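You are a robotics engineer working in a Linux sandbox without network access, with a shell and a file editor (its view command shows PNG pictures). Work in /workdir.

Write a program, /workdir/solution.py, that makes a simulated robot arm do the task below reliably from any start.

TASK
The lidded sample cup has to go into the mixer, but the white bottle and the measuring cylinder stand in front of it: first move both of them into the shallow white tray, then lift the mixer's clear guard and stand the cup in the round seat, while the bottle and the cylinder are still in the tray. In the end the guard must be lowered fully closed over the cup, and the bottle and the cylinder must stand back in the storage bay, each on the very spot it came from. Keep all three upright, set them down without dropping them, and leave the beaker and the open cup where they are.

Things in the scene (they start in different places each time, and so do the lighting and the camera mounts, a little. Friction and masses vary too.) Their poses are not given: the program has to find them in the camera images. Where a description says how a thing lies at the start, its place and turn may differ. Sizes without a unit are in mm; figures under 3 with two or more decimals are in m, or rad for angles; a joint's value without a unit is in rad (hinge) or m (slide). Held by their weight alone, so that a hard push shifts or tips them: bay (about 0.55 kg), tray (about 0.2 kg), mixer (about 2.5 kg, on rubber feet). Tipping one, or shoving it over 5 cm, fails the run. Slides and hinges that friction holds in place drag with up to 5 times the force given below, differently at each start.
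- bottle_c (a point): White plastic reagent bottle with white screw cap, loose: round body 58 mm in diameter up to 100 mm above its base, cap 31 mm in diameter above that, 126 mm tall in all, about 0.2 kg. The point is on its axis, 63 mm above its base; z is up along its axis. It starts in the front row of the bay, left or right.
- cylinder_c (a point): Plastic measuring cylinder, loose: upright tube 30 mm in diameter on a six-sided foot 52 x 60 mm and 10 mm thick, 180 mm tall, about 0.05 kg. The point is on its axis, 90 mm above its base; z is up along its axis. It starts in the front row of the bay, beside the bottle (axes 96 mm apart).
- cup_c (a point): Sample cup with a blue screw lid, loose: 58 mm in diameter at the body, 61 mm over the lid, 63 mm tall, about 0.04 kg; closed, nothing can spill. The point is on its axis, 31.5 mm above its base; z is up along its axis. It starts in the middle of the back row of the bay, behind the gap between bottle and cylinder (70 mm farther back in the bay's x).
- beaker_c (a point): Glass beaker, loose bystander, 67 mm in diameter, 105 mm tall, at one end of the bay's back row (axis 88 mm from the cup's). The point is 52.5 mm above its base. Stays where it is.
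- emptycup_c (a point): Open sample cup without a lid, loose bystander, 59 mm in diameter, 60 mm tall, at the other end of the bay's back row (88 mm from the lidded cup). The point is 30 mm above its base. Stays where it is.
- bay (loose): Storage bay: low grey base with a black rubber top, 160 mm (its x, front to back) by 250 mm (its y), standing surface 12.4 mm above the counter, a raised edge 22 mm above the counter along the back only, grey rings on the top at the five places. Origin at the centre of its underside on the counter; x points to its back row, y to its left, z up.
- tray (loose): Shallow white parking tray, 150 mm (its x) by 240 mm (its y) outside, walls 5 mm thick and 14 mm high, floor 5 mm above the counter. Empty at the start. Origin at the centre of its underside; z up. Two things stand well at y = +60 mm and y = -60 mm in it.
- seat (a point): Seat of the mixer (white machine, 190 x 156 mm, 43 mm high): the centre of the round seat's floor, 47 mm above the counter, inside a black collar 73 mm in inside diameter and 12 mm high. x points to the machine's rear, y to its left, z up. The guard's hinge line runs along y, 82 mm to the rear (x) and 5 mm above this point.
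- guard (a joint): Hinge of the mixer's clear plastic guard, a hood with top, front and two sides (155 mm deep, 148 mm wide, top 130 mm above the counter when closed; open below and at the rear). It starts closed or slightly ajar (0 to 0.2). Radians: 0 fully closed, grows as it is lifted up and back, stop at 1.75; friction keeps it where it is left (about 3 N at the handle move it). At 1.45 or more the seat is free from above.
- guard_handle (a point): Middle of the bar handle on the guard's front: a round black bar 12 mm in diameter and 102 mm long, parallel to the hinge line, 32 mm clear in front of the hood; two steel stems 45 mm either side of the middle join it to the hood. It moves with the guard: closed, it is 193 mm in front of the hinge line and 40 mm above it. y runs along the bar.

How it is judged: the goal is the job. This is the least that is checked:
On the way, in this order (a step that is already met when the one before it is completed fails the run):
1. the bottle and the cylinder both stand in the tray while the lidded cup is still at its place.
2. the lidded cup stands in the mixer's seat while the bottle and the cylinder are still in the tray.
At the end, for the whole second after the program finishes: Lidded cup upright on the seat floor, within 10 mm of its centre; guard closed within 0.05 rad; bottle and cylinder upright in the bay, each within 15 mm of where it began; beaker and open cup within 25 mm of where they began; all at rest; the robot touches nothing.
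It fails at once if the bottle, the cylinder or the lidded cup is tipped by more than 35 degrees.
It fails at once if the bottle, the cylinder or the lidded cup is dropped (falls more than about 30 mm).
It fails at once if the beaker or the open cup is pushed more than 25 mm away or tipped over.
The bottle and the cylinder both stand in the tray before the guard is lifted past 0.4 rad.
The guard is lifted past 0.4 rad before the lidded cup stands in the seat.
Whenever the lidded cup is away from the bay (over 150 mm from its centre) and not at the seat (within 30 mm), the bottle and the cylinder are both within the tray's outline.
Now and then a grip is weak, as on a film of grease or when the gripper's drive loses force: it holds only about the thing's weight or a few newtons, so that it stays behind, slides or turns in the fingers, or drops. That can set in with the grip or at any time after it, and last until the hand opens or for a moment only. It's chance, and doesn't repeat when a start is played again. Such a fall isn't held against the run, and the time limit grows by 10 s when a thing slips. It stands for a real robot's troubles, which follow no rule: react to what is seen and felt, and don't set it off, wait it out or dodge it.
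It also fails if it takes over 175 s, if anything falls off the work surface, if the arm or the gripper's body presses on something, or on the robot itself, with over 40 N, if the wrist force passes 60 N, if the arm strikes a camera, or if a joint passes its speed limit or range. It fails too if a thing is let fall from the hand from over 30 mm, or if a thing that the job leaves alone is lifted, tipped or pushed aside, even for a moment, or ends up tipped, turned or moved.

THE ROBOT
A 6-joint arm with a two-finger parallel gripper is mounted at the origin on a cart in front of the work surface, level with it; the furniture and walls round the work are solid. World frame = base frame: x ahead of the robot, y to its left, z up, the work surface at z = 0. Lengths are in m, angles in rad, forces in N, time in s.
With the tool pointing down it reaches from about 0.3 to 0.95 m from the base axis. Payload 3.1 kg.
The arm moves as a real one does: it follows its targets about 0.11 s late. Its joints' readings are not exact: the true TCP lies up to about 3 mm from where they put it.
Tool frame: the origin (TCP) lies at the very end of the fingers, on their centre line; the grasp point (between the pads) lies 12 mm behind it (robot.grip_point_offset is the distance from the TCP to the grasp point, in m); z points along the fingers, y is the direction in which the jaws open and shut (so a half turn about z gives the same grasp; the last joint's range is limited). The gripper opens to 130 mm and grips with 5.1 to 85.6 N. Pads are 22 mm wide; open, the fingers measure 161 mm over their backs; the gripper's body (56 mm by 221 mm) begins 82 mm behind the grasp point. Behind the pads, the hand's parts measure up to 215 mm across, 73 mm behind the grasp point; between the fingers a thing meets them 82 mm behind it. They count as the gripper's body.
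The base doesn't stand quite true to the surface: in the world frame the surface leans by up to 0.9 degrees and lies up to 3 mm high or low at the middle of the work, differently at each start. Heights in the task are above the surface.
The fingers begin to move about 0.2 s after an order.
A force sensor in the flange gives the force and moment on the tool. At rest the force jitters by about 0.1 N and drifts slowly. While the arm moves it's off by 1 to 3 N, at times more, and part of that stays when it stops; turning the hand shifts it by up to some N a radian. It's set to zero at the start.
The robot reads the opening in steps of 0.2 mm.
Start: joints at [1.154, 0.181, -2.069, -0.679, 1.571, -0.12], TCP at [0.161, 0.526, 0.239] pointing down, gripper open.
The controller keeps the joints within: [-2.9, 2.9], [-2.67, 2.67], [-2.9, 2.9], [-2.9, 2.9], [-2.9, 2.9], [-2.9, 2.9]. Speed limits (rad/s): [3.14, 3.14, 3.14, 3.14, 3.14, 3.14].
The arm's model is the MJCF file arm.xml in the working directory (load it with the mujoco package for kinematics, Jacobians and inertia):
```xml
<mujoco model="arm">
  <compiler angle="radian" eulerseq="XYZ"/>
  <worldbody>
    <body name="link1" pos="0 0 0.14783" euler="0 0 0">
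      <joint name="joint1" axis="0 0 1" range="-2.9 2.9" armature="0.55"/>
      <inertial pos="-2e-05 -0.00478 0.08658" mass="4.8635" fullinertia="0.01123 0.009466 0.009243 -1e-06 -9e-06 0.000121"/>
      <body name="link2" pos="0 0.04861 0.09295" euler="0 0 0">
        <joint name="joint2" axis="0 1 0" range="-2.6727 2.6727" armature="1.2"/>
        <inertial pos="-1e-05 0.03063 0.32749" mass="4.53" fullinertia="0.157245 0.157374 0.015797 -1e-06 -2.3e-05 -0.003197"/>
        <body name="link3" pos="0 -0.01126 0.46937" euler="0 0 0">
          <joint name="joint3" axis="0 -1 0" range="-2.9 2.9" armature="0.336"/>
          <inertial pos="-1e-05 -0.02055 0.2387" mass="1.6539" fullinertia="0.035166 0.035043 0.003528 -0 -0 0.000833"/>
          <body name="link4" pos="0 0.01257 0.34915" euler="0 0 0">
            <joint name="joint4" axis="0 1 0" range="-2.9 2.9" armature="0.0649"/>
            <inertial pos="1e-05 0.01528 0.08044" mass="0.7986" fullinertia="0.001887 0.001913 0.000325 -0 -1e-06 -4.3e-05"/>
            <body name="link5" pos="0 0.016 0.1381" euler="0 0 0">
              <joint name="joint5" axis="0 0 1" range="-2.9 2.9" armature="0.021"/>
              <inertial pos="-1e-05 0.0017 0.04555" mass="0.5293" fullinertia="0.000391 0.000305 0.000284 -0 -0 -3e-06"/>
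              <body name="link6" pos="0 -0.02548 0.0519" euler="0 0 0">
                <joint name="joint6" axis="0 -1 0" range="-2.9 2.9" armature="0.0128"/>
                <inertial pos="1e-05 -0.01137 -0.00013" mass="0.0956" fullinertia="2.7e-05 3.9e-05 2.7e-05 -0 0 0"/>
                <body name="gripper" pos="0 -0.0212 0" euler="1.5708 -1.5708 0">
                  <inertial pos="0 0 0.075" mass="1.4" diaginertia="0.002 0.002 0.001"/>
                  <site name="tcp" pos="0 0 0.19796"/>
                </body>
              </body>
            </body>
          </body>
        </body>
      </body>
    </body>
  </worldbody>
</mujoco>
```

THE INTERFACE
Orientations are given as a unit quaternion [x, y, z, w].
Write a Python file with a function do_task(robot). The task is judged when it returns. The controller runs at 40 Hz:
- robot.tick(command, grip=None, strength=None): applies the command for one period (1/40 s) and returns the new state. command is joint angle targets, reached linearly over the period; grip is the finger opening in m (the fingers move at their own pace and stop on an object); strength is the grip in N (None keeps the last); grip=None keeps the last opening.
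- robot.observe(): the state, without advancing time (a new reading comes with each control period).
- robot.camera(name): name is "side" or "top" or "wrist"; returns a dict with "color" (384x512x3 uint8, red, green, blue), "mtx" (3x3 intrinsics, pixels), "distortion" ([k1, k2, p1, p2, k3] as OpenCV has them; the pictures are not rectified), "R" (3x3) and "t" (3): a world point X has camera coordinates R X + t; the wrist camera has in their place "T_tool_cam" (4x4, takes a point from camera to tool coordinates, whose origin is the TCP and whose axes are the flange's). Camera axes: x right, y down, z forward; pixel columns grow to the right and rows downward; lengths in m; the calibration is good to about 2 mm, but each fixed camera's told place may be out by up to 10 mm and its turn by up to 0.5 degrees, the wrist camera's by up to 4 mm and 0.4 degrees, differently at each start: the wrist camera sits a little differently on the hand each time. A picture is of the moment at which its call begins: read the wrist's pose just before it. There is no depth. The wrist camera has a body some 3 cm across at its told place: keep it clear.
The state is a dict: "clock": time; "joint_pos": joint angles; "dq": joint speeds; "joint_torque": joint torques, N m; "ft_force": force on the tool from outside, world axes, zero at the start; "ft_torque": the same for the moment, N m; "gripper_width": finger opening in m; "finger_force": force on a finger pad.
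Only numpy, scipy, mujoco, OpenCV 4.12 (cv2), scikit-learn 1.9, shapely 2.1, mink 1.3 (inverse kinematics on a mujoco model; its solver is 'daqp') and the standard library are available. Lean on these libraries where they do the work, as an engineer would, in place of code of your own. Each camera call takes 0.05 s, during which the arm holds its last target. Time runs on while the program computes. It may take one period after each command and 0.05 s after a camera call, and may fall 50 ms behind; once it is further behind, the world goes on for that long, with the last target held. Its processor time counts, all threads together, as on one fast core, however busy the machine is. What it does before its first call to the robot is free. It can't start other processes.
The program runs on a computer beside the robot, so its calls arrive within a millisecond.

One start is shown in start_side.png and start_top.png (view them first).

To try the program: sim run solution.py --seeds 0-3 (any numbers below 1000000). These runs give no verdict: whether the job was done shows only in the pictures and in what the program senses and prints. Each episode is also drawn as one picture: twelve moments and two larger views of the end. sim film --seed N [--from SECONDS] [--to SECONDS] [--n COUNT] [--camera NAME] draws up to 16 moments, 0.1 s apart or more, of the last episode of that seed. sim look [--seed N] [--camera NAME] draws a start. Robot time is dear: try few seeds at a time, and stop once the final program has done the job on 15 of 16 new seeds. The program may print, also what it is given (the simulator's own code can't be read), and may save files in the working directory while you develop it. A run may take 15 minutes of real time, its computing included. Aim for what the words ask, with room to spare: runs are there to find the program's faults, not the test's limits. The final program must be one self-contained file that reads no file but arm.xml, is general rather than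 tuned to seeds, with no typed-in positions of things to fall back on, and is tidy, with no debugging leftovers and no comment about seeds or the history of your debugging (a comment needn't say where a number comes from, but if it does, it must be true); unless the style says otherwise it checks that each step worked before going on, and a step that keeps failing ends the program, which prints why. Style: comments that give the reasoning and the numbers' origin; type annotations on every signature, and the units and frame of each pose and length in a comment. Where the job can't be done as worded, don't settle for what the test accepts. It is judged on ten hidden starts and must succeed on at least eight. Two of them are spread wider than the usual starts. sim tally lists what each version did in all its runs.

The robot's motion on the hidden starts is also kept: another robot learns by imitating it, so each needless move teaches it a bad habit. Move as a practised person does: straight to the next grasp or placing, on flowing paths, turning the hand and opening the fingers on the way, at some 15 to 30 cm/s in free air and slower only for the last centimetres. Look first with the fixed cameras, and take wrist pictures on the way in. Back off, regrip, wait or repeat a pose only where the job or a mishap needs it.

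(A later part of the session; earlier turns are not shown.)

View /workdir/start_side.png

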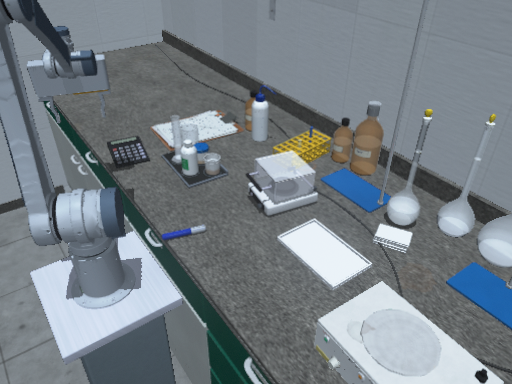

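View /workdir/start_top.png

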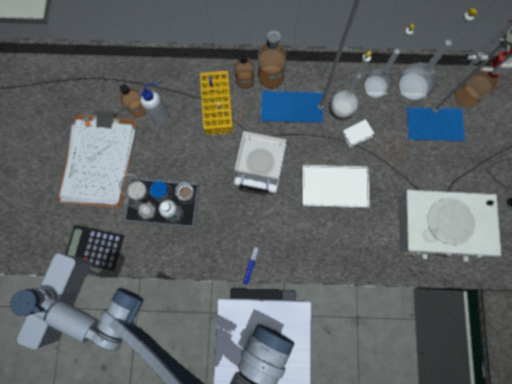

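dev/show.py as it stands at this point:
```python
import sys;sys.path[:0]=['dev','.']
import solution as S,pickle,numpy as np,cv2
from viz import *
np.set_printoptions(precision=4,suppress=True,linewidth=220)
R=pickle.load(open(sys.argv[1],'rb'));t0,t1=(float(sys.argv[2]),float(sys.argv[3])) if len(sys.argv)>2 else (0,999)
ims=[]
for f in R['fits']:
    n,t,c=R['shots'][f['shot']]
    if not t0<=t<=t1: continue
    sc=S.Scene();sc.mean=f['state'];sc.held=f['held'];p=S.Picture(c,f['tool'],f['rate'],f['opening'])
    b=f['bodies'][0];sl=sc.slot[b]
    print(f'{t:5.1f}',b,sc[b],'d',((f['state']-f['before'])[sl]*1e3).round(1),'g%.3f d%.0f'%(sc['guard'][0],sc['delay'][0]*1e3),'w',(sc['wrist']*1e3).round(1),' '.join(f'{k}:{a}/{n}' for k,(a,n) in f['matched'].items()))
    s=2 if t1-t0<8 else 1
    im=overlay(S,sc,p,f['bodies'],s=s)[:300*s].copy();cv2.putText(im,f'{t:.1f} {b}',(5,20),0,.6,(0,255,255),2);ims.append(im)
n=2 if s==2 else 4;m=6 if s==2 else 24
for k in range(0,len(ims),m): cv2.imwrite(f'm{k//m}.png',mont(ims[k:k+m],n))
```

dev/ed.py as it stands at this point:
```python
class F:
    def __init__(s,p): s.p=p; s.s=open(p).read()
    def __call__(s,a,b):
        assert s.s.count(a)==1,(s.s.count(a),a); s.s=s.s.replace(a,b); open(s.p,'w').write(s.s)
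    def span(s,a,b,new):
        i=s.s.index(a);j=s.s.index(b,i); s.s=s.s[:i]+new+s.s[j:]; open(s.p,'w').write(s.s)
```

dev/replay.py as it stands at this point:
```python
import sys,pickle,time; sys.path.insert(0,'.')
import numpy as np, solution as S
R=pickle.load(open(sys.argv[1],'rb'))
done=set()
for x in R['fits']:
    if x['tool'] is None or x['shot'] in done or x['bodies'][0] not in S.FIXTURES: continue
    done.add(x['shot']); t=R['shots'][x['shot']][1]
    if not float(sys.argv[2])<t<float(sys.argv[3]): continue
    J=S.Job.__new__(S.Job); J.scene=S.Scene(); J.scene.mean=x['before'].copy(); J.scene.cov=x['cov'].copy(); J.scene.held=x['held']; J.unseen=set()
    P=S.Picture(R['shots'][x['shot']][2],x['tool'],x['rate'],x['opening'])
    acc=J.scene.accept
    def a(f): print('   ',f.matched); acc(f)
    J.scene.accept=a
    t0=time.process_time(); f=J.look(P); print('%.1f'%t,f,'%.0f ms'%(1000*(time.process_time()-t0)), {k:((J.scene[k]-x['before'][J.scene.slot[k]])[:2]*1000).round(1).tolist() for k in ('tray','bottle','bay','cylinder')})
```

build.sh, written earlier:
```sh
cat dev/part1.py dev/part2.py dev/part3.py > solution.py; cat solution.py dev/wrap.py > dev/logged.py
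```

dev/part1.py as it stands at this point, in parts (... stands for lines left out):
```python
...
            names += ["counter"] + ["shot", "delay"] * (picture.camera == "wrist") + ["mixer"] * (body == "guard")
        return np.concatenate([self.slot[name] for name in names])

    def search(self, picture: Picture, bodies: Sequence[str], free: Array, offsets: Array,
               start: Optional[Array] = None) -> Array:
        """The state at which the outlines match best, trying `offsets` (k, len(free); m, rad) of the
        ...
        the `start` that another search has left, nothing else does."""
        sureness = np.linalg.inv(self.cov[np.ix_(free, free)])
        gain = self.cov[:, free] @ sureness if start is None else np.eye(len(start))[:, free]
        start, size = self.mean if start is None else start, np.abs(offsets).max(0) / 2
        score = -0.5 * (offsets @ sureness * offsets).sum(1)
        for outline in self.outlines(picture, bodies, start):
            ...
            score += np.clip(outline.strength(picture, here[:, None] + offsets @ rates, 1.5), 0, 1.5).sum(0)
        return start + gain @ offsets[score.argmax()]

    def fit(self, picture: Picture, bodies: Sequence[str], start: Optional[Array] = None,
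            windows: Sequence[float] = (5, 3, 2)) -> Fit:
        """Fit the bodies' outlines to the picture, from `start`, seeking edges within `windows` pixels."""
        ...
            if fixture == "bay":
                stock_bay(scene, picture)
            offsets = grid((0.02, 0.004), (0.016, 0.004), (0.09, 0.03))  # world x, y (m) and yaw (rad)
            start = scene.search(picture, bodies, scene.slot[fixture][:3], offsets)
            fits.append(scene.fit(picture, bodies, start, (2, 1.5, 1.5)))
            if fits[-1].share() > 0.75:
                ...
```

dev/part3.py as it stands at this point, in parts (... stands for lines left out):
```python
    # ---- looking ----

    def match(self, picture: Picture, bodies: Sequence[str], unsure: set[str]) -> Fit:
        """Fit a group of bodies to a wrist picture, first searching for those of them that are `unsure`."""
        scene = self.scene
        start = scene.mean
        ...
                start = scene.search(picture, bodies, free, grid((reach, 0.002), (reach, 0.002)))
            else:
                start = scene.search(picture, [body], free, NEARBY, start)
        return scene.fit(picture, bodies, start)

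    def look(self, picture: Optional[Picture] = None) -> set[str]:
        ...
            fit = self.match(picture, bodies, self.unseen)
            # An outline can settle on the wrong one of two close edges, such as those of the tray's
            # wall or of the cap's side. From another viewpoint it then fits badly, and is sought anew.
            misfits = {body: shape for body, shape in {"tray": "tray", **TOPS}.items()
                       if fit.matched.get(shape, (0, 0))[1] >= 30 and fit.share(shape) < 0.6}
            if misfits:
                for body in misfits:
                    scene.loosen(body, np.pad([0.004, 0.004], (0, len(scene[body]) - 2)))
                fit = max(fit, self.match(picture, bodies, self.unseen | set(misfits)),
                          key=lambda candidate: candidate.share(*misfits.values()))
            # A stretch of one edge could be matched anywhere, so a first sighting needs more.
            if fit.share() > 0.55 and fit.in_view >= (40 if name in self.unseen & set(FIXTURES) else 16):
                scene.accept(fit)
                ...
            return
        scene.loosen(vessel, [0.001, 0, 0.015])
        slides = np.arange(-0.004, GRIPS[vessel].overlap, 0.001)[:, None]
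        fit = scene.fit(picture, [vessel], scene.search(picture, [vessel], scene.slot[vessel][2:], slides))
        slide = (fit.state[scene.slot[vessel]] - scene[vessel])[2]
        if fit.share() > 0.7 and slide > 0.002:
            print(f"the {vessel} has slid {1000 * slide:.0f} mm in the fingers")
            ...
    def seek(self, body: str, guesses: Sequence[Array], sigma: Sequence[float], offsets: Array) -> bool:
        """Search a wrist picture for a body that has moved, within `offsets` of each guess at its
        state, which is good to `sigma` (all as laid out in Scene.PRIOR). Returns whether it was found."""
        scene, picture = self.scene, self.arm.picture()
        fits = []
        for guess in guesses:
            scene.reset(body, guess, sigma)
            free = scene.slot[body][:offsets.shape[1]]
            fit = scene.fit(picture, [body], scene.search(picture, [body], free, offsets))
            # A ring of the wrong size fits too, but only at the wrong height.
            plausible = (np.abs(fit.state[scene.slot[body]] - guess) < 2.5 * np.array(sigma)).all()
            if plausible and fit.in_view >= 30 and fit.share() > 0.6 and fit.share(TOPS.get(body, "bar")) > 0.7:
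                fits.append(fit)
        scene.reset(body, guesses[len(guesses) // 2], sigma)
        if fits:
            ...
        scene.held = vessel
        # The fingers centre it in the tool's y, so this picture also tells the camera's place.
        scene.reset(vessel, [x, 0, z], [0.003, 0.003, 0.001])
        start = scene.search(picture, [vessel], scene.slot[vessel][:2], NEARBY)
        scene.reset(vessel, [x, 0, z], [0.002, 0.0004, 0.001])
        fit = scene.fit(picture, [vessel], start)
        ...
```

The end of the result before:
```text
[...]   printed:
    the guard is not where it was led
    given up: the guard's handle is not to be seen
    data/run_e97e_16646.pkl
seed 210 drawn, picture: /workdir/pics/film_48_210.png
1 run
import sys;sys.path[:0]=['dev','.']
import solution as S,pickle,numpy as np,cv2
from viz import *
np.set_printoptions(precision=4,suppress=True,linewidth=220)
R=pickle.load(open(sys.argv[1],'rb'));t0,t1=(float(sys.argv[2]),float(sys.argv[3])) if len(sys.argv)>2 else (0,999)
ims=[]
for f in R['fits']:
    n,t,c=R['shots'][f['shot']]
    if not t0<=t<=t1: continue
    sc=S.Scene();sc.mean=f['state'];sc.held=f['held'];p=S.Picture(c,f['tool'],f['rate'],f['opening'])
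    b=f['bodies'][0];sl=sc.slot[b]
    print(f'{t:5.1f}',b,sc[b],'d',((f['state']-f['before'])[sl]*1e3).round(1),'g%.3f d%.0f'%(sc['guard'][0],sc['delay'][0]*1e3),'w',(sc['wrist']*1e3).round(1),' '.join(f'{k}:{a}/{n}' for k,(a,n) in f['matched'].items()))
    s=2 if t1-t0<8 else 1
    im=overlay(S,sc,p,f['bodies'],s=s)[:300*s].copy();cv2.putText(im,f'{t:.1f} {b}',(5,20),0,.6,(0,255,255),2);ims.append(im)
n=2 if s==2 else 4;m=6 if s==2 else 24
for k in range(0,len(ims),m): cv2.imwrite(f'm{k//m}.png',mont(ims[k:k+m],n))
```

```bash
cd /workdir && python dev/show.py data/run_e97e_16646.pkl | tail -32;  python dev/show.py data/run_e97e_16646.pkl 30 35.9 >/dev/null
```

View /workdir/m0.png

```text
  0.0 mixer [ 0.518  -0.3537  0.1808  0.    ] d [  2.   14.3 -28.6   0. ] g0.018 d8 w [0. 0. 0. 0. 0. 0.] seat:44/64 hood:31/33 bar:61/64
  1.3 bay [ 0.4724  0.3622  0.2248 -0.0002] d [ 6.4 19.5  2.  -0.1] g0.017 d8 w [-1.8 -0.7  0.7 -0.7  1.3 -0.1] rubber:25/25 lid:42/42 rim:43/43
  1.7 bay [ 0.4731  0.3617  0.2244 -0.0002] d [ 0.7 -0.5 -0.4 -0. ] g0.014 d7 w [-1.6  0.   2.4 -0.5  1.5 -0.1] rubber:25/25 lid:47/47 flank:27/41 cap:39/41 rim:63/64
  2.7 cylinder [0.0001 0.0001 0.155 ] d [ 0.   0.1 -0.3] g0.015 d6 w [-1.3 -0.9  3.  -3.4  1.1  1.4] rim:52/52
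  5.4 cylinder [0.0001 0.0001 0.155 ] d [-0.  0. -0.] g0.015 d6 w [-1.3 -0.8  3.  -3.4  1.1  1.4] rim:52/52
  5.4 tray [ 0.6368  0.0784 -0.0066  0.0004] d [-1.1  1.9  6.9  0.3] g0.018 d6 w [-2.1 -0.6  3.3 -3.4  1.   1.7] tray:49/49
  6.6 tray [ 0.6367  0.0785 -0.0064  0.0002] d [-0.1  0.1  0.2 -0.2] g0.020 d6 w [-1.6 -0.6  3.8 -3.3  1.2  1.4] tray:35/35 rim:61/64
  8.6 bay [ 0.4703  0.3597  0.2228 -0.0002] d [ 0.1 -1.2 -0.6  0. ] g0.018 d6 w [-4.7 -0.6  4.4 -3.2  0.9  1.7] rubber:25/25 lid:64/64 flank:59/64 cap:54/64
  8.6 tray [ 0.6369  0.0774 -0.0069  0.0001] d [0. 0. 0. 0.] g0.018 d6 w [-4.7 -0.6  4.4 -3.2  0.9  1.7] 
  9.3 bottle [ 0.0007 -0.      0.1094] d [-0.1 -0.   0. ] g0.018 d6 w [-4.8 -0.6  4.5 -3.2  0.8  1.6] cap:53/54
 11.4 bottle [0.0007 0.0001 0.1092] d [ 0.   0.1 -0.3] g0.018 d6 w [-4.8 -0.7  4.4 -3.3  0.8  2. ] cap:51/54
 11.4 bay [ 0.47    0.3595  0.2187 -0.0002] d [-0.2 -0.3 -4.   0. ] g0.017 d6 w [-5.  -1.7  7.5 -3.   0.5  1.6] rubber:17/17
 11.4 tray [ 0.6371  0.0778 -0.0107  0.0002] d [ 0.1  0.2 -0.6  0. ] g0.018 d6 w [-4.7 -1.5  8.  -3.   0.5  1.5] tray:29/29
 12.7 bay [ 0.4701  0.3596  0.2183 -0.0003] d [0. 0. 0. 0.] g0.018 d6 w [-4.7 -1.5  8.  -3.   0.5  1.5] 
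 12.7 tray [ 0.637   0.0781 -0.0102 -0.    ] d [-0.1  0.3  0.4 -0.2] g0.018 d7 w [-4.6 -1.8  7.6 -2.9  0.5  1.5] tray:32/32 flank:49/55 cap:60/64
 15.0 mixer [ 0.5216 -0.339   0.1841 -0.0002] d [ 1.4  0.3  2.7 -0.2] g0.014 d7 w [-4.1 -1.3  7.9 -3.   0.6  1.4] seat:41/48 hood:12/13 bar:54/55
 15.3 mixer [ 0.5214 -0.3386  0.1815 -0.0003] d [-0.2  0.4 -2.6 -0.1] g0.013 d7 w [-3.4 -1.3  8.5 -3.   0.8  1.4] seat:58/64 hood:21/27 bar:63/64
 18.8 mixer [ 0.5207 -0.3382  0.1725 -0.0002] d [-0.7  0.4 -9.   0. ] g1.617 d7 w [-4.7 -0.4  8.1 -3.1  0.5  1.2] seat:63/64 hood:22/22 bar:45/46
 22.1 bay [ 0.47    0.3598  0.2193 -0.0001] d [-0.2  0.   0.9  0. ] g1.617 d7 w [-4.5 -1.   7.9 -3.   0.5  1.2] rubber:16/17 lid:54/54
 22.9 cup [-0.0002  0.0001  0.0389] d [0.1 0.1 0.4] g1.617 d7 w [-4.5 -1.   7.9 -3.   0.6  0.8] lid:32/36
 26.7 cup [-0.0002  0.0001  0.0394] d [-0.  -0.   0.6] g1.617 d7 w [-4.5 -1.1  7.9 -3.   0.5  0.4] lid:33/37
 26.7 mixer [ 0.5203 -0.338   0.1727 -0.0003] d [-0.2  0.1  0.1 -0. ] g1.617 d7 w [-4.5 -1.3  7.7 -3.   0.4  0.8] seat:14/55
 28.1 mixer [ 0.5207 -0.3382  0.1729  0.0001] d [ 0.2 -0.1  0.4  0.4] g1.618 d7 w [-4.2 -0.8  7.9 -3.1  0.8  0.8] seat:5/37 lid:46/47
 30.1 mixer [ 0.5208 -0.337   0.1722  0.0003] d [ 0.2  1.2 -0.7  0.2] g1.616 d8 w [-4.1  2.   8.1 -3.7 -0.4  0.6] seat:10/47 hood:11/20 bar:54/61 lid:46/64
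 33.8 mixer [ 0.5209 -0.337   0.1727  0.0002] d [ 0.   0.   0.5 -0.1] g-0.002 d8 w [-4.1  1.9  8.1 -3.7 -0.4  0.6] seat:6/38 bar:35/44
 34.5 guard [-0.0064] d [-6.4] g-0.006 d8 w [-4.1  1.9  8.3 -3.7 -0.5  0.6] hood:0/12 bar:45/64
 34.5 guard [-0.0064] d [-6.4] g-0.006 d8 w [-4.1  1.9  8.3 -3.7 -0.5  0.6] hood:0/12 bar:45/64
 34.5 guard [-0.0064] d [-6.4] g-0.006 d8 w [-4.1  1.9  8.3 -3.7 -0.5  0.6] hood:0/12 bar:45/64
 34.5 guard [-0.0064] d [-6.4] g-0.006 d8 w [-4.1  1.9  8.3 -3.7 -0.5  0.6] hood:0/12 bar:45/64
 34.5 guard [0.1661] d [16.1] g0.166 d8 w [-4.1  2.1  7.9 -3.7 -0.4  0.6] hood:1/8 bar:8/46
 34.5 guard [0.2927] d [-7.3] g0.293 d8 w [-4.1  2.1  8.  -3.7 -0.4  0.6] bar:13/27
 34.5 guard [0.3533] d [-96.7] g0.353 d8 w [-4.1  2.   8.1 -3.7 -0.4  0.6] bar:12/30
```

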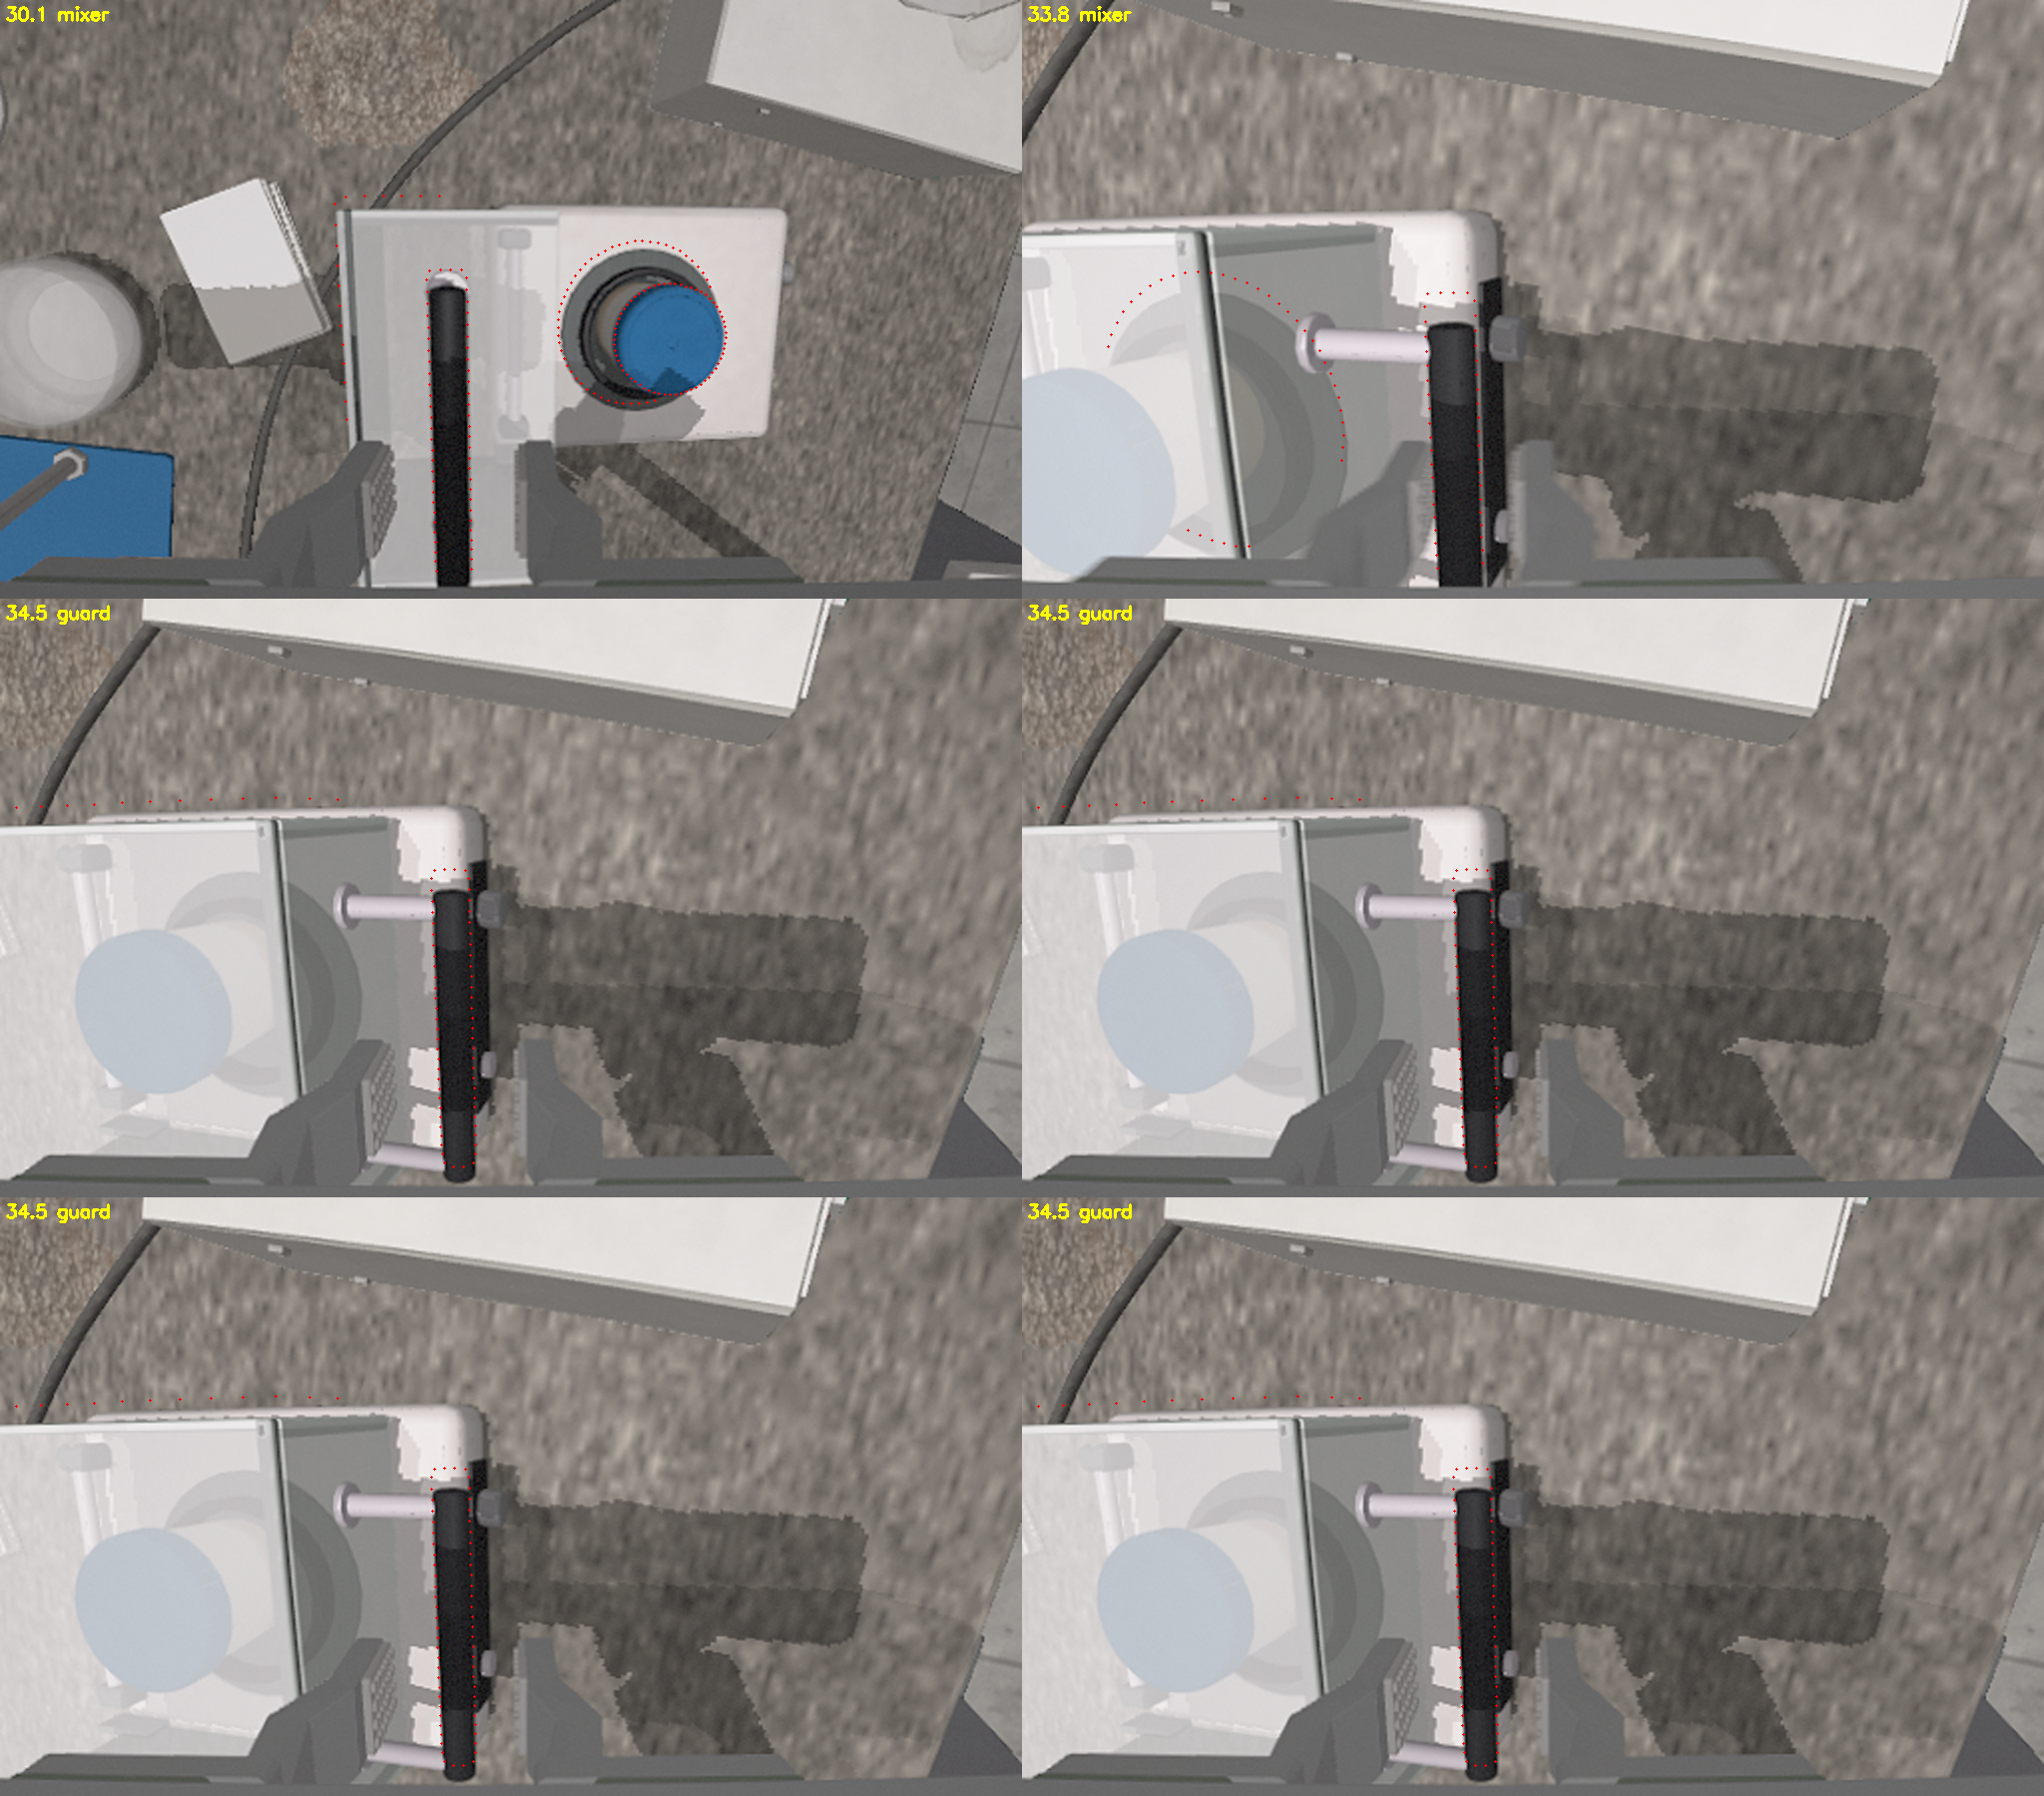

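```bash
cd /workdir && grep -n "search(" dev/part*.py && python - <<'E'
import sys; sys.path.insert(0,'dev'); from ed import F
r=F('dev/part1.py')
r.span('    def search(self, picture','        start, size = ','''    def axes(self, name: str, entries: slice) -> Array:
        """Rows that pick some of the entries of `name` out of the state."""
        return np.eye(len(self.mean))[self.slot[name][entries]]

    def search(self, picture: Picture, bodies: Sequence[str], axes: Array, offsets: Array,
               start: Optional[Array] = None) -> Array:
        """The state at which the outlines match best, trying `offsets` (k, m; m or rad) of the m
        quantities that the rows of `axes` make of the state. From the estimate, what is correlated
        with them moves along; from the `start` that another search has left, nothing else does."""
        sureness = np.linalg.inv(axes @ self.cov @ axes.T)
        gain = self.cov @ axes.T @ sureness if start is None else axes.T
''')
r('''    def fit(self, picture''','''    def locate(self, picture: Picture, bodies: Sequence[str]) -> Array:
        """The state from which to fit a group of bodies: they are searched for together, as widely as
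        the place of the first is in doubt in this picture. That is so at first sight, and again when
        the hand has turned, which is what brings out an error in the camera's mount."""
        self.reset("shot", np.zeros(6), self.PRIOR["shot"])
        used, axes = self.depends_on(picture, bodies[0]), np.zeros((2, len(self.mean)))
        here, *moved = (self.view(picture, bodies[0], s)[:2, 3]  # camera frame, m
                        for s in (self.mean, *(self.mean + 1e-5 * np.eye(len(self.mean))[used])))
        axes[:, used] = (np.array(moved) - here).T / 1e-5
        reach = min(3.5 * np.sqrt(np.diag(axes @ self.cov @ axes.T).max()), 0.04)
        if reach < 0.004:  # within the fit's own window, m
            return self.mean
        step = min(reach / 8, 0.002)
        return self.search(picture, bodies, axes, grid((reach, step), (reach, step)))

    def fit(self, picture''')
r('scene.slot[fixture][:3], offsets','scene.axes(fixture, slice(3)), offsets')
r=F('dev/part3.py')
r.span('        """Fit a group of bodies to a wrist','        return scene.fit(picture, bodies, start)','''        """Fit a group of bodies to a wrist picture, seeking each of its `unsure` vessels by itself."""
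        scene = self.scene
        start = scene.locate(picture, bodies)
        for vessel in (v for v in VESSELS if v in bodies and v in unsure):
            start = scene.search(picture, [vessel], scene.axes(vessel, slice(2)), NEARBY, start)
''')
r('''{"tray": "tray", **TOPS}''','''{"tray": "tray", "mixer": "seat", **TOPS}''')
r('''                fit = max(fit, self.match(picture, bodies, self.unseen | set(misfits)),
                          key=lambda candidate: candidate.share(*misfits.values()))
''','''                fit = max(fit, self.match(picture, bodies, self.unseen | misfits), key=Fit.share)
''')
r('''misfits = {body: shape for body''','''misfits = {body for body''')
r('''        fit = scene.fit(picture, [vessel], scene.search(picture, [vessel], scene.slot[vessel][2:], slides))
''','''        fit = scene.fit(picture, [vessel], scene.search(picture, [vessel], scene.axes(vessel, slice(2, 3)), slides))
''')
r('''            free = scene.slot[body][:offsets.shape[1]]
            fit = scene.fit(picture, [body], scene.search(picture, [body], free, offsets))
''','''            axes = scene.axes(body, slice(offsets.shape[1]))
            fit = scene.fit(picture, [body], scene.search(picture, [body], axes, offsets))
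''')
r('''            if plausible and fit.in_view >= 30 and fit.share() > 0.6 and fit.share(TOPS.get(body, "bar")) > 0.7:
''','''            if plausible and fit.in_view >= 30 and fit.share() > least - 0.1 and fit.share(telling) > least:
''')
r('''        scene, picture = self.scene, self.arm.picture()
        fits = []
''','''        scene, picture = self.scene, self.arm.picture()
        # One side of the black handle may be lost against the mixer's black front.
        telling, least = (TOPS[body], 0.7) if body in TOPS else ("bar", 0.55)
        fits = []
''')
r('scene.slot[vessel][:2], NEARBY)','scene.axes(vessel, slice(2)), NEARBY)')
E
sh dev/build.sh
cat > dev/replay.py <<'E'
import sys,pickle,time; sys.path.insert(0,'.')
import numpy as np, solution as S
for fn in sys.argv[3:]:
  R=pickle.load(open(fn,'rb')); print(fn)
  done=set()
  for x in R['fits']:
    if x['tool'] is None or x['shot'] in done or x['bodies'][0] not in S.FIXTURES: continue
    done.add(x['shot']); t=R['shots'][x['shot']][1]
    if not float(sys.argv[1])<t<float(sys.argv[2]): continue
    J=S.Job.__new__(S.Job); J.scene=S.Scene(); J.scene.mean=x['before'].copy(); J.scene.cov=x['cov'].copy(); J.scene.held=x['held']
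    J.unseen={v for v in S.VESSELS if x['cov'][J.scene.slot[v][0],J.scene.slot[v][0]]>0.0028**2}
    P=S.Picture(R['shots'][x['shot']][2],x['tool'],x['rate'],x['opening'])
    acc=J.scene.accept; L=[]; se=J.scene.search; Q=[]
    def a(f): L.append(' '.join(f'{k}:{a}/{b}' for k,(a,b) in f.matched.items())); acc(f)
    def s(p,b,ax,off,st=None): Q.append((b[0][:3],round(off.max()*1e3))); return se(p,b,ax,off,st)
    J.scene.accept=a; J.scene.search=s
    t0=time.process_time(); f=J.look(P); dt=1000*(time.process_time()-t0)
    old=[' '.join(f'{k}:{a}/{b}' for k,(a,b) in y['matched'].items()) for y in R['fits'] if y['shot']==x['shot'] and y['bodies'][0] in S.FIXTURES and y['matched']]
    print('%5.1f %2.0fms'%(t,dt),Q,'mount',((J.scene['wrist']-x['before'][:6])[3:5]*1e3).round(1),L,'  OLD',old if old!=L else '=')
E
python dev/replay.py 0 99 data/run_*.pkl
```

```text
dev/part1.py:333:    def search(self, picture: Picture, bodies: Sequence[str], free: Array, offsets: Array,
dev/part1.py:509:            start = scene.search(picture, bodies, scene.slot[fixture][:3], offsets)
dev/part3.py:108:                start = scene.search(picture, bodies, free, grid((reach, 0.002), (reach, 0.002)))
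dev/part3.py:110:                start = scene.search(picture, [body], free, NEARBY, start)
dev/part3.py:167:        fit = scene.fit(picture, [vessel], scene.search(picture, [vessel], scene.slot[vessel][2:], slides))
dev/part3.py:181:            fit = scene.fit(picture, [body], scene.search(picture, [body], free, offsets))
dev/part3.py:311:        start = scene.search(picture, [vessel], scene.slot[vessel][:2], NEARBY)
data/run_1108_15748.pkl
  2.4 12ms [('tra', 38)] mount [-0.6  0.9] ['tray:63/64']   OLD =
  3.5 33ms [('bay', 22), ('cyl', 9), ('bot', 9), ('cup', 9), ('tra', 6)] mount [ 0.3 -0.1] ['rubber:20/23 lid:39/39 flank:24/32 cap:6/8 rim:64/64', 'tray:22/22']   OLD ['rubber:21/23 lid:38/38 flank:28/32 rim:64/64', 'tray:17/21']
  6.3 17ms [('bay', 6), ('tra', 7), ('mix', 20)] mount [0.1 0.6] ['tray:44/44']   OLD ['tray:43/43']
  7.6 14ms [('cyl', 9), ('mix', 20)] mount [ 0.3 -0.3] ['tray:34/35 rim:64/64']   OLD =
  9.6 16ms [('bay', 4)] mount [0.1 0.2] ['rubber:25/25 lid:64/64 flank:60/64 cap:61/64']   OLD ['rubber:24/24 lid:64/64 flank:60/64 cap:61/64']
 12.6 10ms [('bay', 4)] mount [0.2 0.1] ['tray:36/36']   OLD =
 13.8 14ms [('bot', 9)] mount [ 0.1 -0. ] ['tray:33/33 flank:45/51 cap:60/64']   OLD =
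 15.6 14ms [('mix', 20)] mount [0.  0.1] ['seat:59/64 hood:44/44 bar:64/64']   OLD =
 16.0  9ms [] mount [0. 0.] ['seat:60/64 hood:32/35 bar:56/64']   OLD =
 19.3 16ms [('mix', 5)] mount [ 0.  -0.3] ['seat:64/64 hood:21/22 bar:46/47']   OLD ['seat:64/64 hood:21/23 bar:47/48']
 22.2  9ms [] mount [-0.1  0.1] ['rubber:15/15 lid:54/54']   OLD =
 26.4 15ms [('tra', 5), ('mix', 5)] mount [-0.1 -1.1] ['seat:30/31']   OLD ['tray:6/9', 'seat:27/33']
 27.7  9ms [('cup', 9)] mount [-0.  -0.7] ['seat:38/38 lid:47/47']   OLD ['seat:38/38 lid:46/46']
 29.7 13ms [] mount [ 0.  -0.1] ['seat:46/46 hood:22/22 bar:56/58 lid:64/64']   OLD =
 33.4 12ms [('mix', 4)] mount [-0.  -0.1] ['seat:31/46 hood:8/10 bar:39/42']   OLD ['seat:31/47 hood:8/10 bar:40/42']
 35.9 12ms [] mount [-0.   0.1] ['tray:37/37 flank:54/58 cap:64/64 rim:13/22']   OLD =
 38.6  5ms [] mount [0. 0.] ['rubber:20/20']   OLD =
 39.8 11ms [('bot', 9)] mount [-0.  0.] ['rubber:14/14 flank:44/50 cap:62/64']   OLD =
 41.8  9ms [] mount [ 0. -0.] ['tray:41/41 rim:61/64']   OLD =
 44.5  9ms [] mount [-0.  0.] ['tray:17/24']   OLD ['rubber:11/11', 'tray:17/24']
 45.8 14ms [('cyl', 9)] mount [ 0. -0.] ['rubber:17/17 rim:64/64', 'tray:18/18']   OLD =
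data/run_5c74_15741.pkl
  1.4 19ms [('mix', 38)] mount [-0.4  0.4] ['seat:61/64 hood:20/20 bar:64/64']   OLD =
  2.9 25ms [('bay', 22), ('cyl', 9), ('bot', 9), ('cup', 9)] mount [0.1 0. ] ['rubber:20/21 lid:38/38 flank:31/33 cap:12/12 rim:62/64']   OLD ['rubber:20/20 lid:38/38 flank:30/32 rim:62/64']
  5.8  7ms [('tra', 20)] mount [0. 0.] ['tray:48/49']   OLD =
  7.0 13ms [('tra', 6), ('cyl', 9)] mount [0.1 0.2] ['tray:35/37 rim:63/64']   OLD ['tray:36/36 rim:63/64']
  8.8 22ms [('bay', 5), ('tra', 6)] mount [0.  0.8] ['rubber:25/25 lid:64/64 flank:61/64 cap:57/64', 'tray:17/17']   OLD ['rubber:24/24 lid:64/64 flank:60/64 cap:56/64', 'tray:17/17']
 10.9 14ms [('bay', 4)] mount [ 0.2 -0.1] ['rubber:21/21 lid:22/23', 'tray:13/18']   OLD ['rubber:21/21 lid:22/22', 'tray:13/18']
 12.1 17ms [('bot', 9)] mount [-0.2  0.2] ['tray:32/32 flank:20/51 cap:59/64']   OLD ['rubber:14/14', 'tray:32/32 flank:20/51 cap:59/64']
 15.0  9ms [] mount [ 0.1 -0.2] ['seat:60/64 hood:30/30 bar:58/60']   OLD =
 18.2 13ms [('mix', 5)] mount [ 0.2 -0.1] ['seat:53/64 hood:22/22 bar:47/47']   OLD ['seat:54/64 hood:22/23 bar:48/48']
 20.4  6ms [] mount [-0.2  0.3] ['rubber:15/15 lid:55/55']   OLD =
 23.7  8ms [('mix', 5)] mount [-0.2 -1. ] ['seat:28/29']   OLD ['seat:16/30']
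 25.1 25ms [('mix', 5), ('cup', 9), ('mix', 15), ('cup', 9)] mount [-0.  -0.2] ['seat:37/38 lid:47/47']   OLD ['seat:36/37 lid:47/47']
 27.1 11ms [] mount [0.  0.1] ['seat:41/47 hood:21/21 bar:57/58 lid:64/64']   OLD =
 30.6 13ms [('mix', 4)] mount [-0. -0.] ['seat:33/46 hood:9/10 bar:41/43']   OLD ['seat:33/46 hood:9/10 bar:40/42']
 33.5 12ms [] mount [0. 0.] ['rubber:16/16', 'tray:32/32 flank:24/61 cap:57/64']   OLD =
 35.5  9ms [] mount [ 0. -0.] ['rubber:17/17', 'tray:22/22']   OLD =
 36.8 16ms [('bot', 9)] mount [-0.1  0. ] ['rubber:14/14 flank:46/50 cap:63/64']   OLD ['rubber:14/14 flank:46/50 cap:63/64', 'tray:11/13']
 38.5  6ms [] mount [ 0. -0.] ['tray:44/44 rim:64/64']   OLD =
 41.3 10ms [] mount [0.  0.1] ['rubber:17/17 flank:25/26']   OLD =
 42.5 10ms [('cyl', 9)] mount [-0.   0.1] ['rubber:17/17 rim:64/64']   OLD =
data/run_6a10_15746.pkl
  2.0 16ms [('tra', 38), ('mix', 22)] mount [-0.3 -0.1] ['tray:63/64']   OLD =
  3.3 34ms [('bay', 22), ('cyl', 9), ('bot', 9), ('cup', 9), ('tra', 6)] mount [ 0.2 -0.2] ['rubber:20/21 lid:38/38 flank:24/37 cap:15/26 rim:63/64']   OLD ['rubber:19/20 lid:38/38 flank:28/40 cap:29/36 rim:63/64', 'tray:6/15']
  6.2 14ms [('tra', 10), ('mix', 20)] mount [0.7 0.7] ['tray:46/50']   OLD ['tray:27/50']
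  7.3 21ms [('tra', 7), ('cyl', 9), ('mix', 20)] mount [ 0.6 -0.1] ['tray:28/31 rim:60/64', 'seat:17/19']   OLD ['tray:23/33 rim:59/64', 'seat:18/20']
  9.5 34ms [('bay', 4), ('bay', 4), ('bot', 9)] mount [ 0.2 -0.6] ['rubber:26/26 lid:64/64 flank:54/64 cap:58/64']   OLD ['rubber:26/28 lid:62/64 flank:16/64 cap:11/64']
 11.2 16ms [('bay', 5)] mount [0.3 0.4] ['rubber:26/26 lid:64/64 flank:44/64 cap:56/64']   OLD ['rubber:24/24 lid:64/64 flank:43/64 cap:54/64']
 13.8 17ms [('bay', 4), ('tra', 14)] mount [-0. -0.] ['tray:32/33']   OLD ['tray:10/33']
 14.7 35ms [('bay', 4), ('bot', 9), ('tra', 14), ('bot', 9)] mount [-0.4 -0. ] ['tray:32/32 flank:48/52 cap:62/64']   OLD ['tray:15/32 flank:48/52 cap:62/64']
 16.4 24ms [('tra', 5), ('mix', 20)] mount [0.4 0.6] ['seat:57/64 hood:44/45 bar:63/64']   OLD ['tray:8/20', 'seat:57/64 hood:44/45 bar:63/64']
 16.8 10ms [] mount [0.2 0.5] ['seat:58/64 hood:31/33 bar:63/64']   OLD =
 20.1 18ms [('mix', 5)] mount [ 0.3 -0.2] ['seat:64/64 hood:21/22 bar:43/45']   OLD ['seat:64/64 hood:21/22 bar:43/46']
 23.2  7ms [] mount [-0.1 -0.1] ['rubber:15/15 lid:55/55']   OLD =
 27.2 17ms [('tra', 5), ('mix', 5)] mount [-0.1 -0.3] ['tray:17/24', 'seat:46/46']   OLD ['tray:14/24', 'seat:45/45']
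 28.6 14ms [('cup', 9)] mount [-0.1 -0.1] ['tray:16/18', 'seat:36/36 lid:44/46']   OLD ['tray:16/18', 'seat:37/37 lid:44/45']
 30.6 16ms [] mount [0.3 0.1] ['seat:47/47 hood:17/17 bar:55/56 lid:63/64']   OLD ['tray:11/20', 'seat:47/47 hood:17/17 bar:55/56 lid:63/64']
 34.3 11ms [('mix', 4)] mount [-0.  -0.1] ['seat:24/38 bar:43/45']   OLD ['seat:26/39 bar:43/45']
 36.5 11ms [] mount [0.  0.2] ['tray:23/32 flank:45/64 cap:62/64']   OLD =
 39.0  5ms [] mount [0. 0.] ['rubber:19/19']   OLD =
 40.3 12ms [('bot', 9)] mount [-0.   0.1] ['rubber:19/19 flank:46/52 cap:63/64']   OLD =
 42.5 20ms [('tra', 14)] mount [ 0.1 -0.1] ['tray:44/44 rim:60/64']   OLD ['tray:25/45 rim:59/64']
 45.3 11ms [] mount [ 0.1 -0. ] ['rubber:18/18 flank:25/48 cap:41/45']   OLD =
 46.5 16ms [('cyl', 9)] mount [0. 0.] ['rubber:18/18 flank:54/64 cap:62/64 rim:58/64']   OLD =
data/run_b0fc_15751.pkl
  1.5 42ms [('bay', 38), ('cyl', 9), ('bot', 9), ('cup', 9)] mount [-0.1 -0.8] ['rubber:28/29 lid:63/64 flank:48/64 cap:43/64 rim:51/55']   OLD ['rubber:27/28 lid:60/64 flank:48/64 cap:43/64 rim:49/55']
  1.9 26ms [('bay', 5), ('cyl', 9), ('bot', 9), ('cup', 9)] mount [ 0.  -0.2] ['rubber:21/21 lid:63/64 flank:64/64 cap:50/64 rim:63/64']   OLD ['rubber:22/22 lid:63/64 flank:64/64 cap:50/64 rim:63/64']
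  5.8 18ms [('tra', 22), ('mix', 18)] mount [-0.  0.] ['tray:46/49', 'seat:33/37 bar:35/36']   OLD ['tray:47/49', 'seat:33/37 bar:35/36']
  7.1 13ms [('tra', 5), ('cyl', 9)] mount [0.1 0.3] ['tray:34/36 rim:64/64']   OLD ['tray:37/37 rim:64/64']
 10.1 15ms [('bay', 5)] mount [-0.1 -0.6] ['rubber:16/16 lid:36/38 flank:57/64 cap:57/64']   OLD =
 14.0 17ms [('mix', 4)] mount [0.  0.1] ['tray:17/17', 'seat:33/39 bar:59/64']   OLD ['tray:17/17', 'seat:33/39 bar:58/64']
 15.2 20ms [('bot', 9)] mount [-0.1 -0. ] ['tray:31/31 flank:47/49 cap:59/64', 'seat:15/17 bar:50/50']   OLD ['tray:32/32 flank:47/49 cap:60/64', 'seat:15/17 bar:50/50']
 16.3 17ms [] mount [-0.  0.] ['tray:17/18 flank:9/10', 'seat:53/64 hood:29/30 bar:45/58']   OLD =
 19.5 14ms [('mix', 5)] mount [ 0.2 -0. ] ['seat:64/64 hood:23/23 bar:44/46']   OLD ['seat:64/64 hood:23/23 bar:43/45']
 21.9  7ms [] mount [-0.  -0.1] ['rubber:15/15 lid:55/55']   OLD =
 25.8 16ms [('tra', 5), ('mix', 5)] mount [-0.   0.2] ['tray:16/18', 'seat:46/61']   OLD ['tray:17/19', 'seat:46/61']
 27.1 13ms [('cup', 9)] mount [0.  0.2] ['seat:34/35 lid:45/45']   OLD =
 29.1 11ms [] mount [ 0.  -0.2] ['seat:46/46 hood:18/18 bar:55/57 lid:58/64']   OLD =
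 32.8 29ms [('mix', 4), ('mix', 14)] mount [-0.2 -0.1] ['tray:16/16 flank:29/29 cap:17/21', 'seat:23/38 bar:43/43']   OLD =
 34.3 16ms [] mount [-0.   0.1] ['tray:37/37 flank:46/64 cap:55/64 rim:12/14', 'seat:11/16 bar:7/8']   OLD =
 38.4  5ms [] mount [ 0. -0.] ['rubber:16/18']   OLD =
 39.6 12ms [('bot', 9)] mount [-0. -0.] ['rubber:13/13 flank:39/49 cap:62/64']   OLD =
 42.6 12ms [] mount [-0.  0.] ['tray:57/57 rim:58/64', 'seat:15/19']   OLD =
 46.4  6ms [] mount [ 0. -0.] ['rubber:13/15 flank:18/32']   OLD =
 47.5 14ms [('cyl', 9)] mount [-0. -0.] ['rubber:13/13 flank:60/64 cap:64/64 rim:64/64']   OLD =
data/run_b6f5_16249.pkl
  1.3 11ms [('tra', 38)] mount [-0.3  0.9] ['tray:48/55']   OLD =
  2.8 28ms [('bay', 24), ('cyl', 9), ('bot', 9), ('cup', 9), ('mix', 22)] mount [-0. -0.] ['seat:53/59 hood:12/15 bar:64/64']   OLD =
  3.6 37ms [('bay', 20), ('cyl', 9), ('bot', 9), ('cup', 9), ('mix', 5)] mount [0.  0.5] ['rubber:26/26 lid:58/58 flank:49/64 cap:64/64 rim:13/13', 'seat:19/20 bar:6/8']   OLD ['rubber:26/27 lid:59/59 flank:52/64 cap:64/64 rim:13/13', 'seat:19/20 bar:6/8']
  4.0 28ms [('bay', 6), ('cyl', 9), ('bot', 9), ('cup', 9)] mount [-0. -0.] ['rubber:20/20 lid:64/64 flank:60/64 cap:64/64 rim:64/64']   OLD =
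  8.7  7ms [('tra', 9)] mount [-0.1  1.1] ['tray:51/51']   OLD ['tray:50/50']
  9.8 10ms [('cyl', 9)] mount [-0.1  0.1] ['tray:33/33 rim:64/64']   OLD =
 12.7 15ms [('mix', 4)] mount [ 0.  -0.7] ['rubber:17/17 lid:40/40 flank:46/64 cap:60/64']   OLD =
 16.4  5ms [] mount [0.2 0. ] ['tray:33/33']   OLD =
 17.5 13ms [('bot', 9)] mount [0.  0.1] ['tray:33/33 flank:47/50 cap:61/64']   OLD ['tray:32/32 flank:47/50 cap:62/64']
 19.4 13ms [] mount [-0.2  0.2] ['seat:59/64 hood:23/29 bar:55/58']   OLD =
 22.7 14ms [('mix', 5)] mount [0.1 0. ] ['seat:64/64 hood:22/22 bar:46/46']   OLD =
 24.8 10ms [] mount [-0.1  0. ] ['rubber:15/15 lid:54/54']   OLD =
 28.3 13ms [('bay', 5), ('mix', 5)] mount [ 0.3 -1.5] ['seat:59/59']   OLD ['seat:18/60']
 29.6 17ms [('bay', 4), ('mix', 4), ('cup', 9)] mount [ 0.4 -1.7] ['seat:35/35 lid:47/47']   OLD ['seat:35/36 lid:47/47']
 31.6 12ms [] mount [ 0. -0.] ['seat:47/47 hood:20/20 bar:55/56 lid:61/64']   OLD =
 35.2 16ms [('mix', 4)] mount [-0.1 -0.2] ['seat:43/48 hood:8/10 bar:39/43']   OLD ['seat:43/48 hood:10/11 bar:40/44']
 37.2 10ms [] mount [ 0.  -0.1] ['tray:37/38 flank:53/63 cap:59/64 rim:8/8']   OLD =
 40.7 12ms [] mount [-0.  0.] ['seat:7/9 bar:11/12']   OLD ['rubber:10/10', 'seat:7/9 bar:11/12']
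 41.8 15ms [('bot', 9)] mount [-0.  -0.2] ['rubber:14/14 flank:39/51 cap:62/64']   OLD =
 44.7  7ms [] mount [-0. -0.] ['tray:41/41 rim:58/64']   OLD =
 49.2  9ms [] mount [-0.1  0.1] ['rubber:22/22 flank:58/64 cap:64/64']   OLD =
 50.4 13ms [('cyl', 9)] mount [ 0. -0.] ['rubber:13/13 flank:59/64 cap:61/64 rim:64/64']   OLD =
data/run_e97e_16646.pkl
  1.3 23ms [('bay', 38), ('cyl', 9), ('bot', 9), ('cup', 9)] mount [-0.7  1.3] ['rubber:26/26 lid:41/41 rim:44/44']   OLD ['rubber:25/25 lid:42/42 rim:43/43']
  1.7 26ms [('bay', 5), ('cyl', 9), ('bot', 9), ('cup', 9)] mount [0.2 0.1] ['rubber:26/26 lid:47/47 flank:27/38 cap:40/41 rim:63/64']   OLD ['rubber:25/25 lid:47/47 flank:27/41 cap:39/41 rim:63/64']
  5.4  8ms [('tra', 20)] mount [-0.1 -0.1] ['tray:49/49']   OLD =
  6.6 14ms [('tra', 4), ('cyl', 9)] mount [0.2 0.1] ['tray:34/35 rim:61/64']   OLD ['tray:35/35 rim:61/64']
  8.6 20ms [('bay', 4), ('tra', 6)] mount [ 0.  -0.3] ['rubber:25/25 lid:64/64 flank:59/64 cap:54/64']   OLD =
 11.4 12ms [('bay', 5)] mount [ 0.2 -0.3] ['rubber:17/17', 'tray:29/29']   OLD =
 12.7 15ms [('bot', 9)] mount [ 0. -0.] ['tray:32/32 flank:49/55 cap:60/64']   OLD =
 15.0 15ms [('mix', 20)] mount [-0.1  0.1] ['seat:41/48 hood:12/13 bar:54/55']   OLD =
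 15.3 10ms [] mount [0.  0.1] ['seat:58/64 hood:21/27 bar:63/64']   OLD =
 18.8 14ms [('mix', 5)] mount [-0.1 -0.2] ['seat:63/64 hood:22/22 bar:45/46']   OLD =
 22.1  7ms [] mount [ 0.1 -0.1] ['rubber:16/17 lid:54/54']   OLD =
 26.7  8ms [('mix', 5)] mount [ 0.4 -1.6] ['seat:53/53']   OLD ['seat:14/55']
 28.1 25ms [('mix', 5), ('cup', 9), ('mix', 15), ('cup', 9)] mount [ 0.  -0.2] ['seat:33/34 lid:46/47']   OLD ['seat:5/37 lid:46/47']
 30.1 16ms [('mix', 5)] mount [-0.1 -1.9] ['seat:48/48 hood:12/19 bar:56/58 lid:54/64']   OLD ['seat:10/47 hood:11/20 bar:54/61 lid:46/64']
 33.8 11ms [('mix', 5)] mount [ 0.3 -0.7] ['seat:25/34 bar:36/41']   OLD ['seat:6/38 bar:35/44']
```

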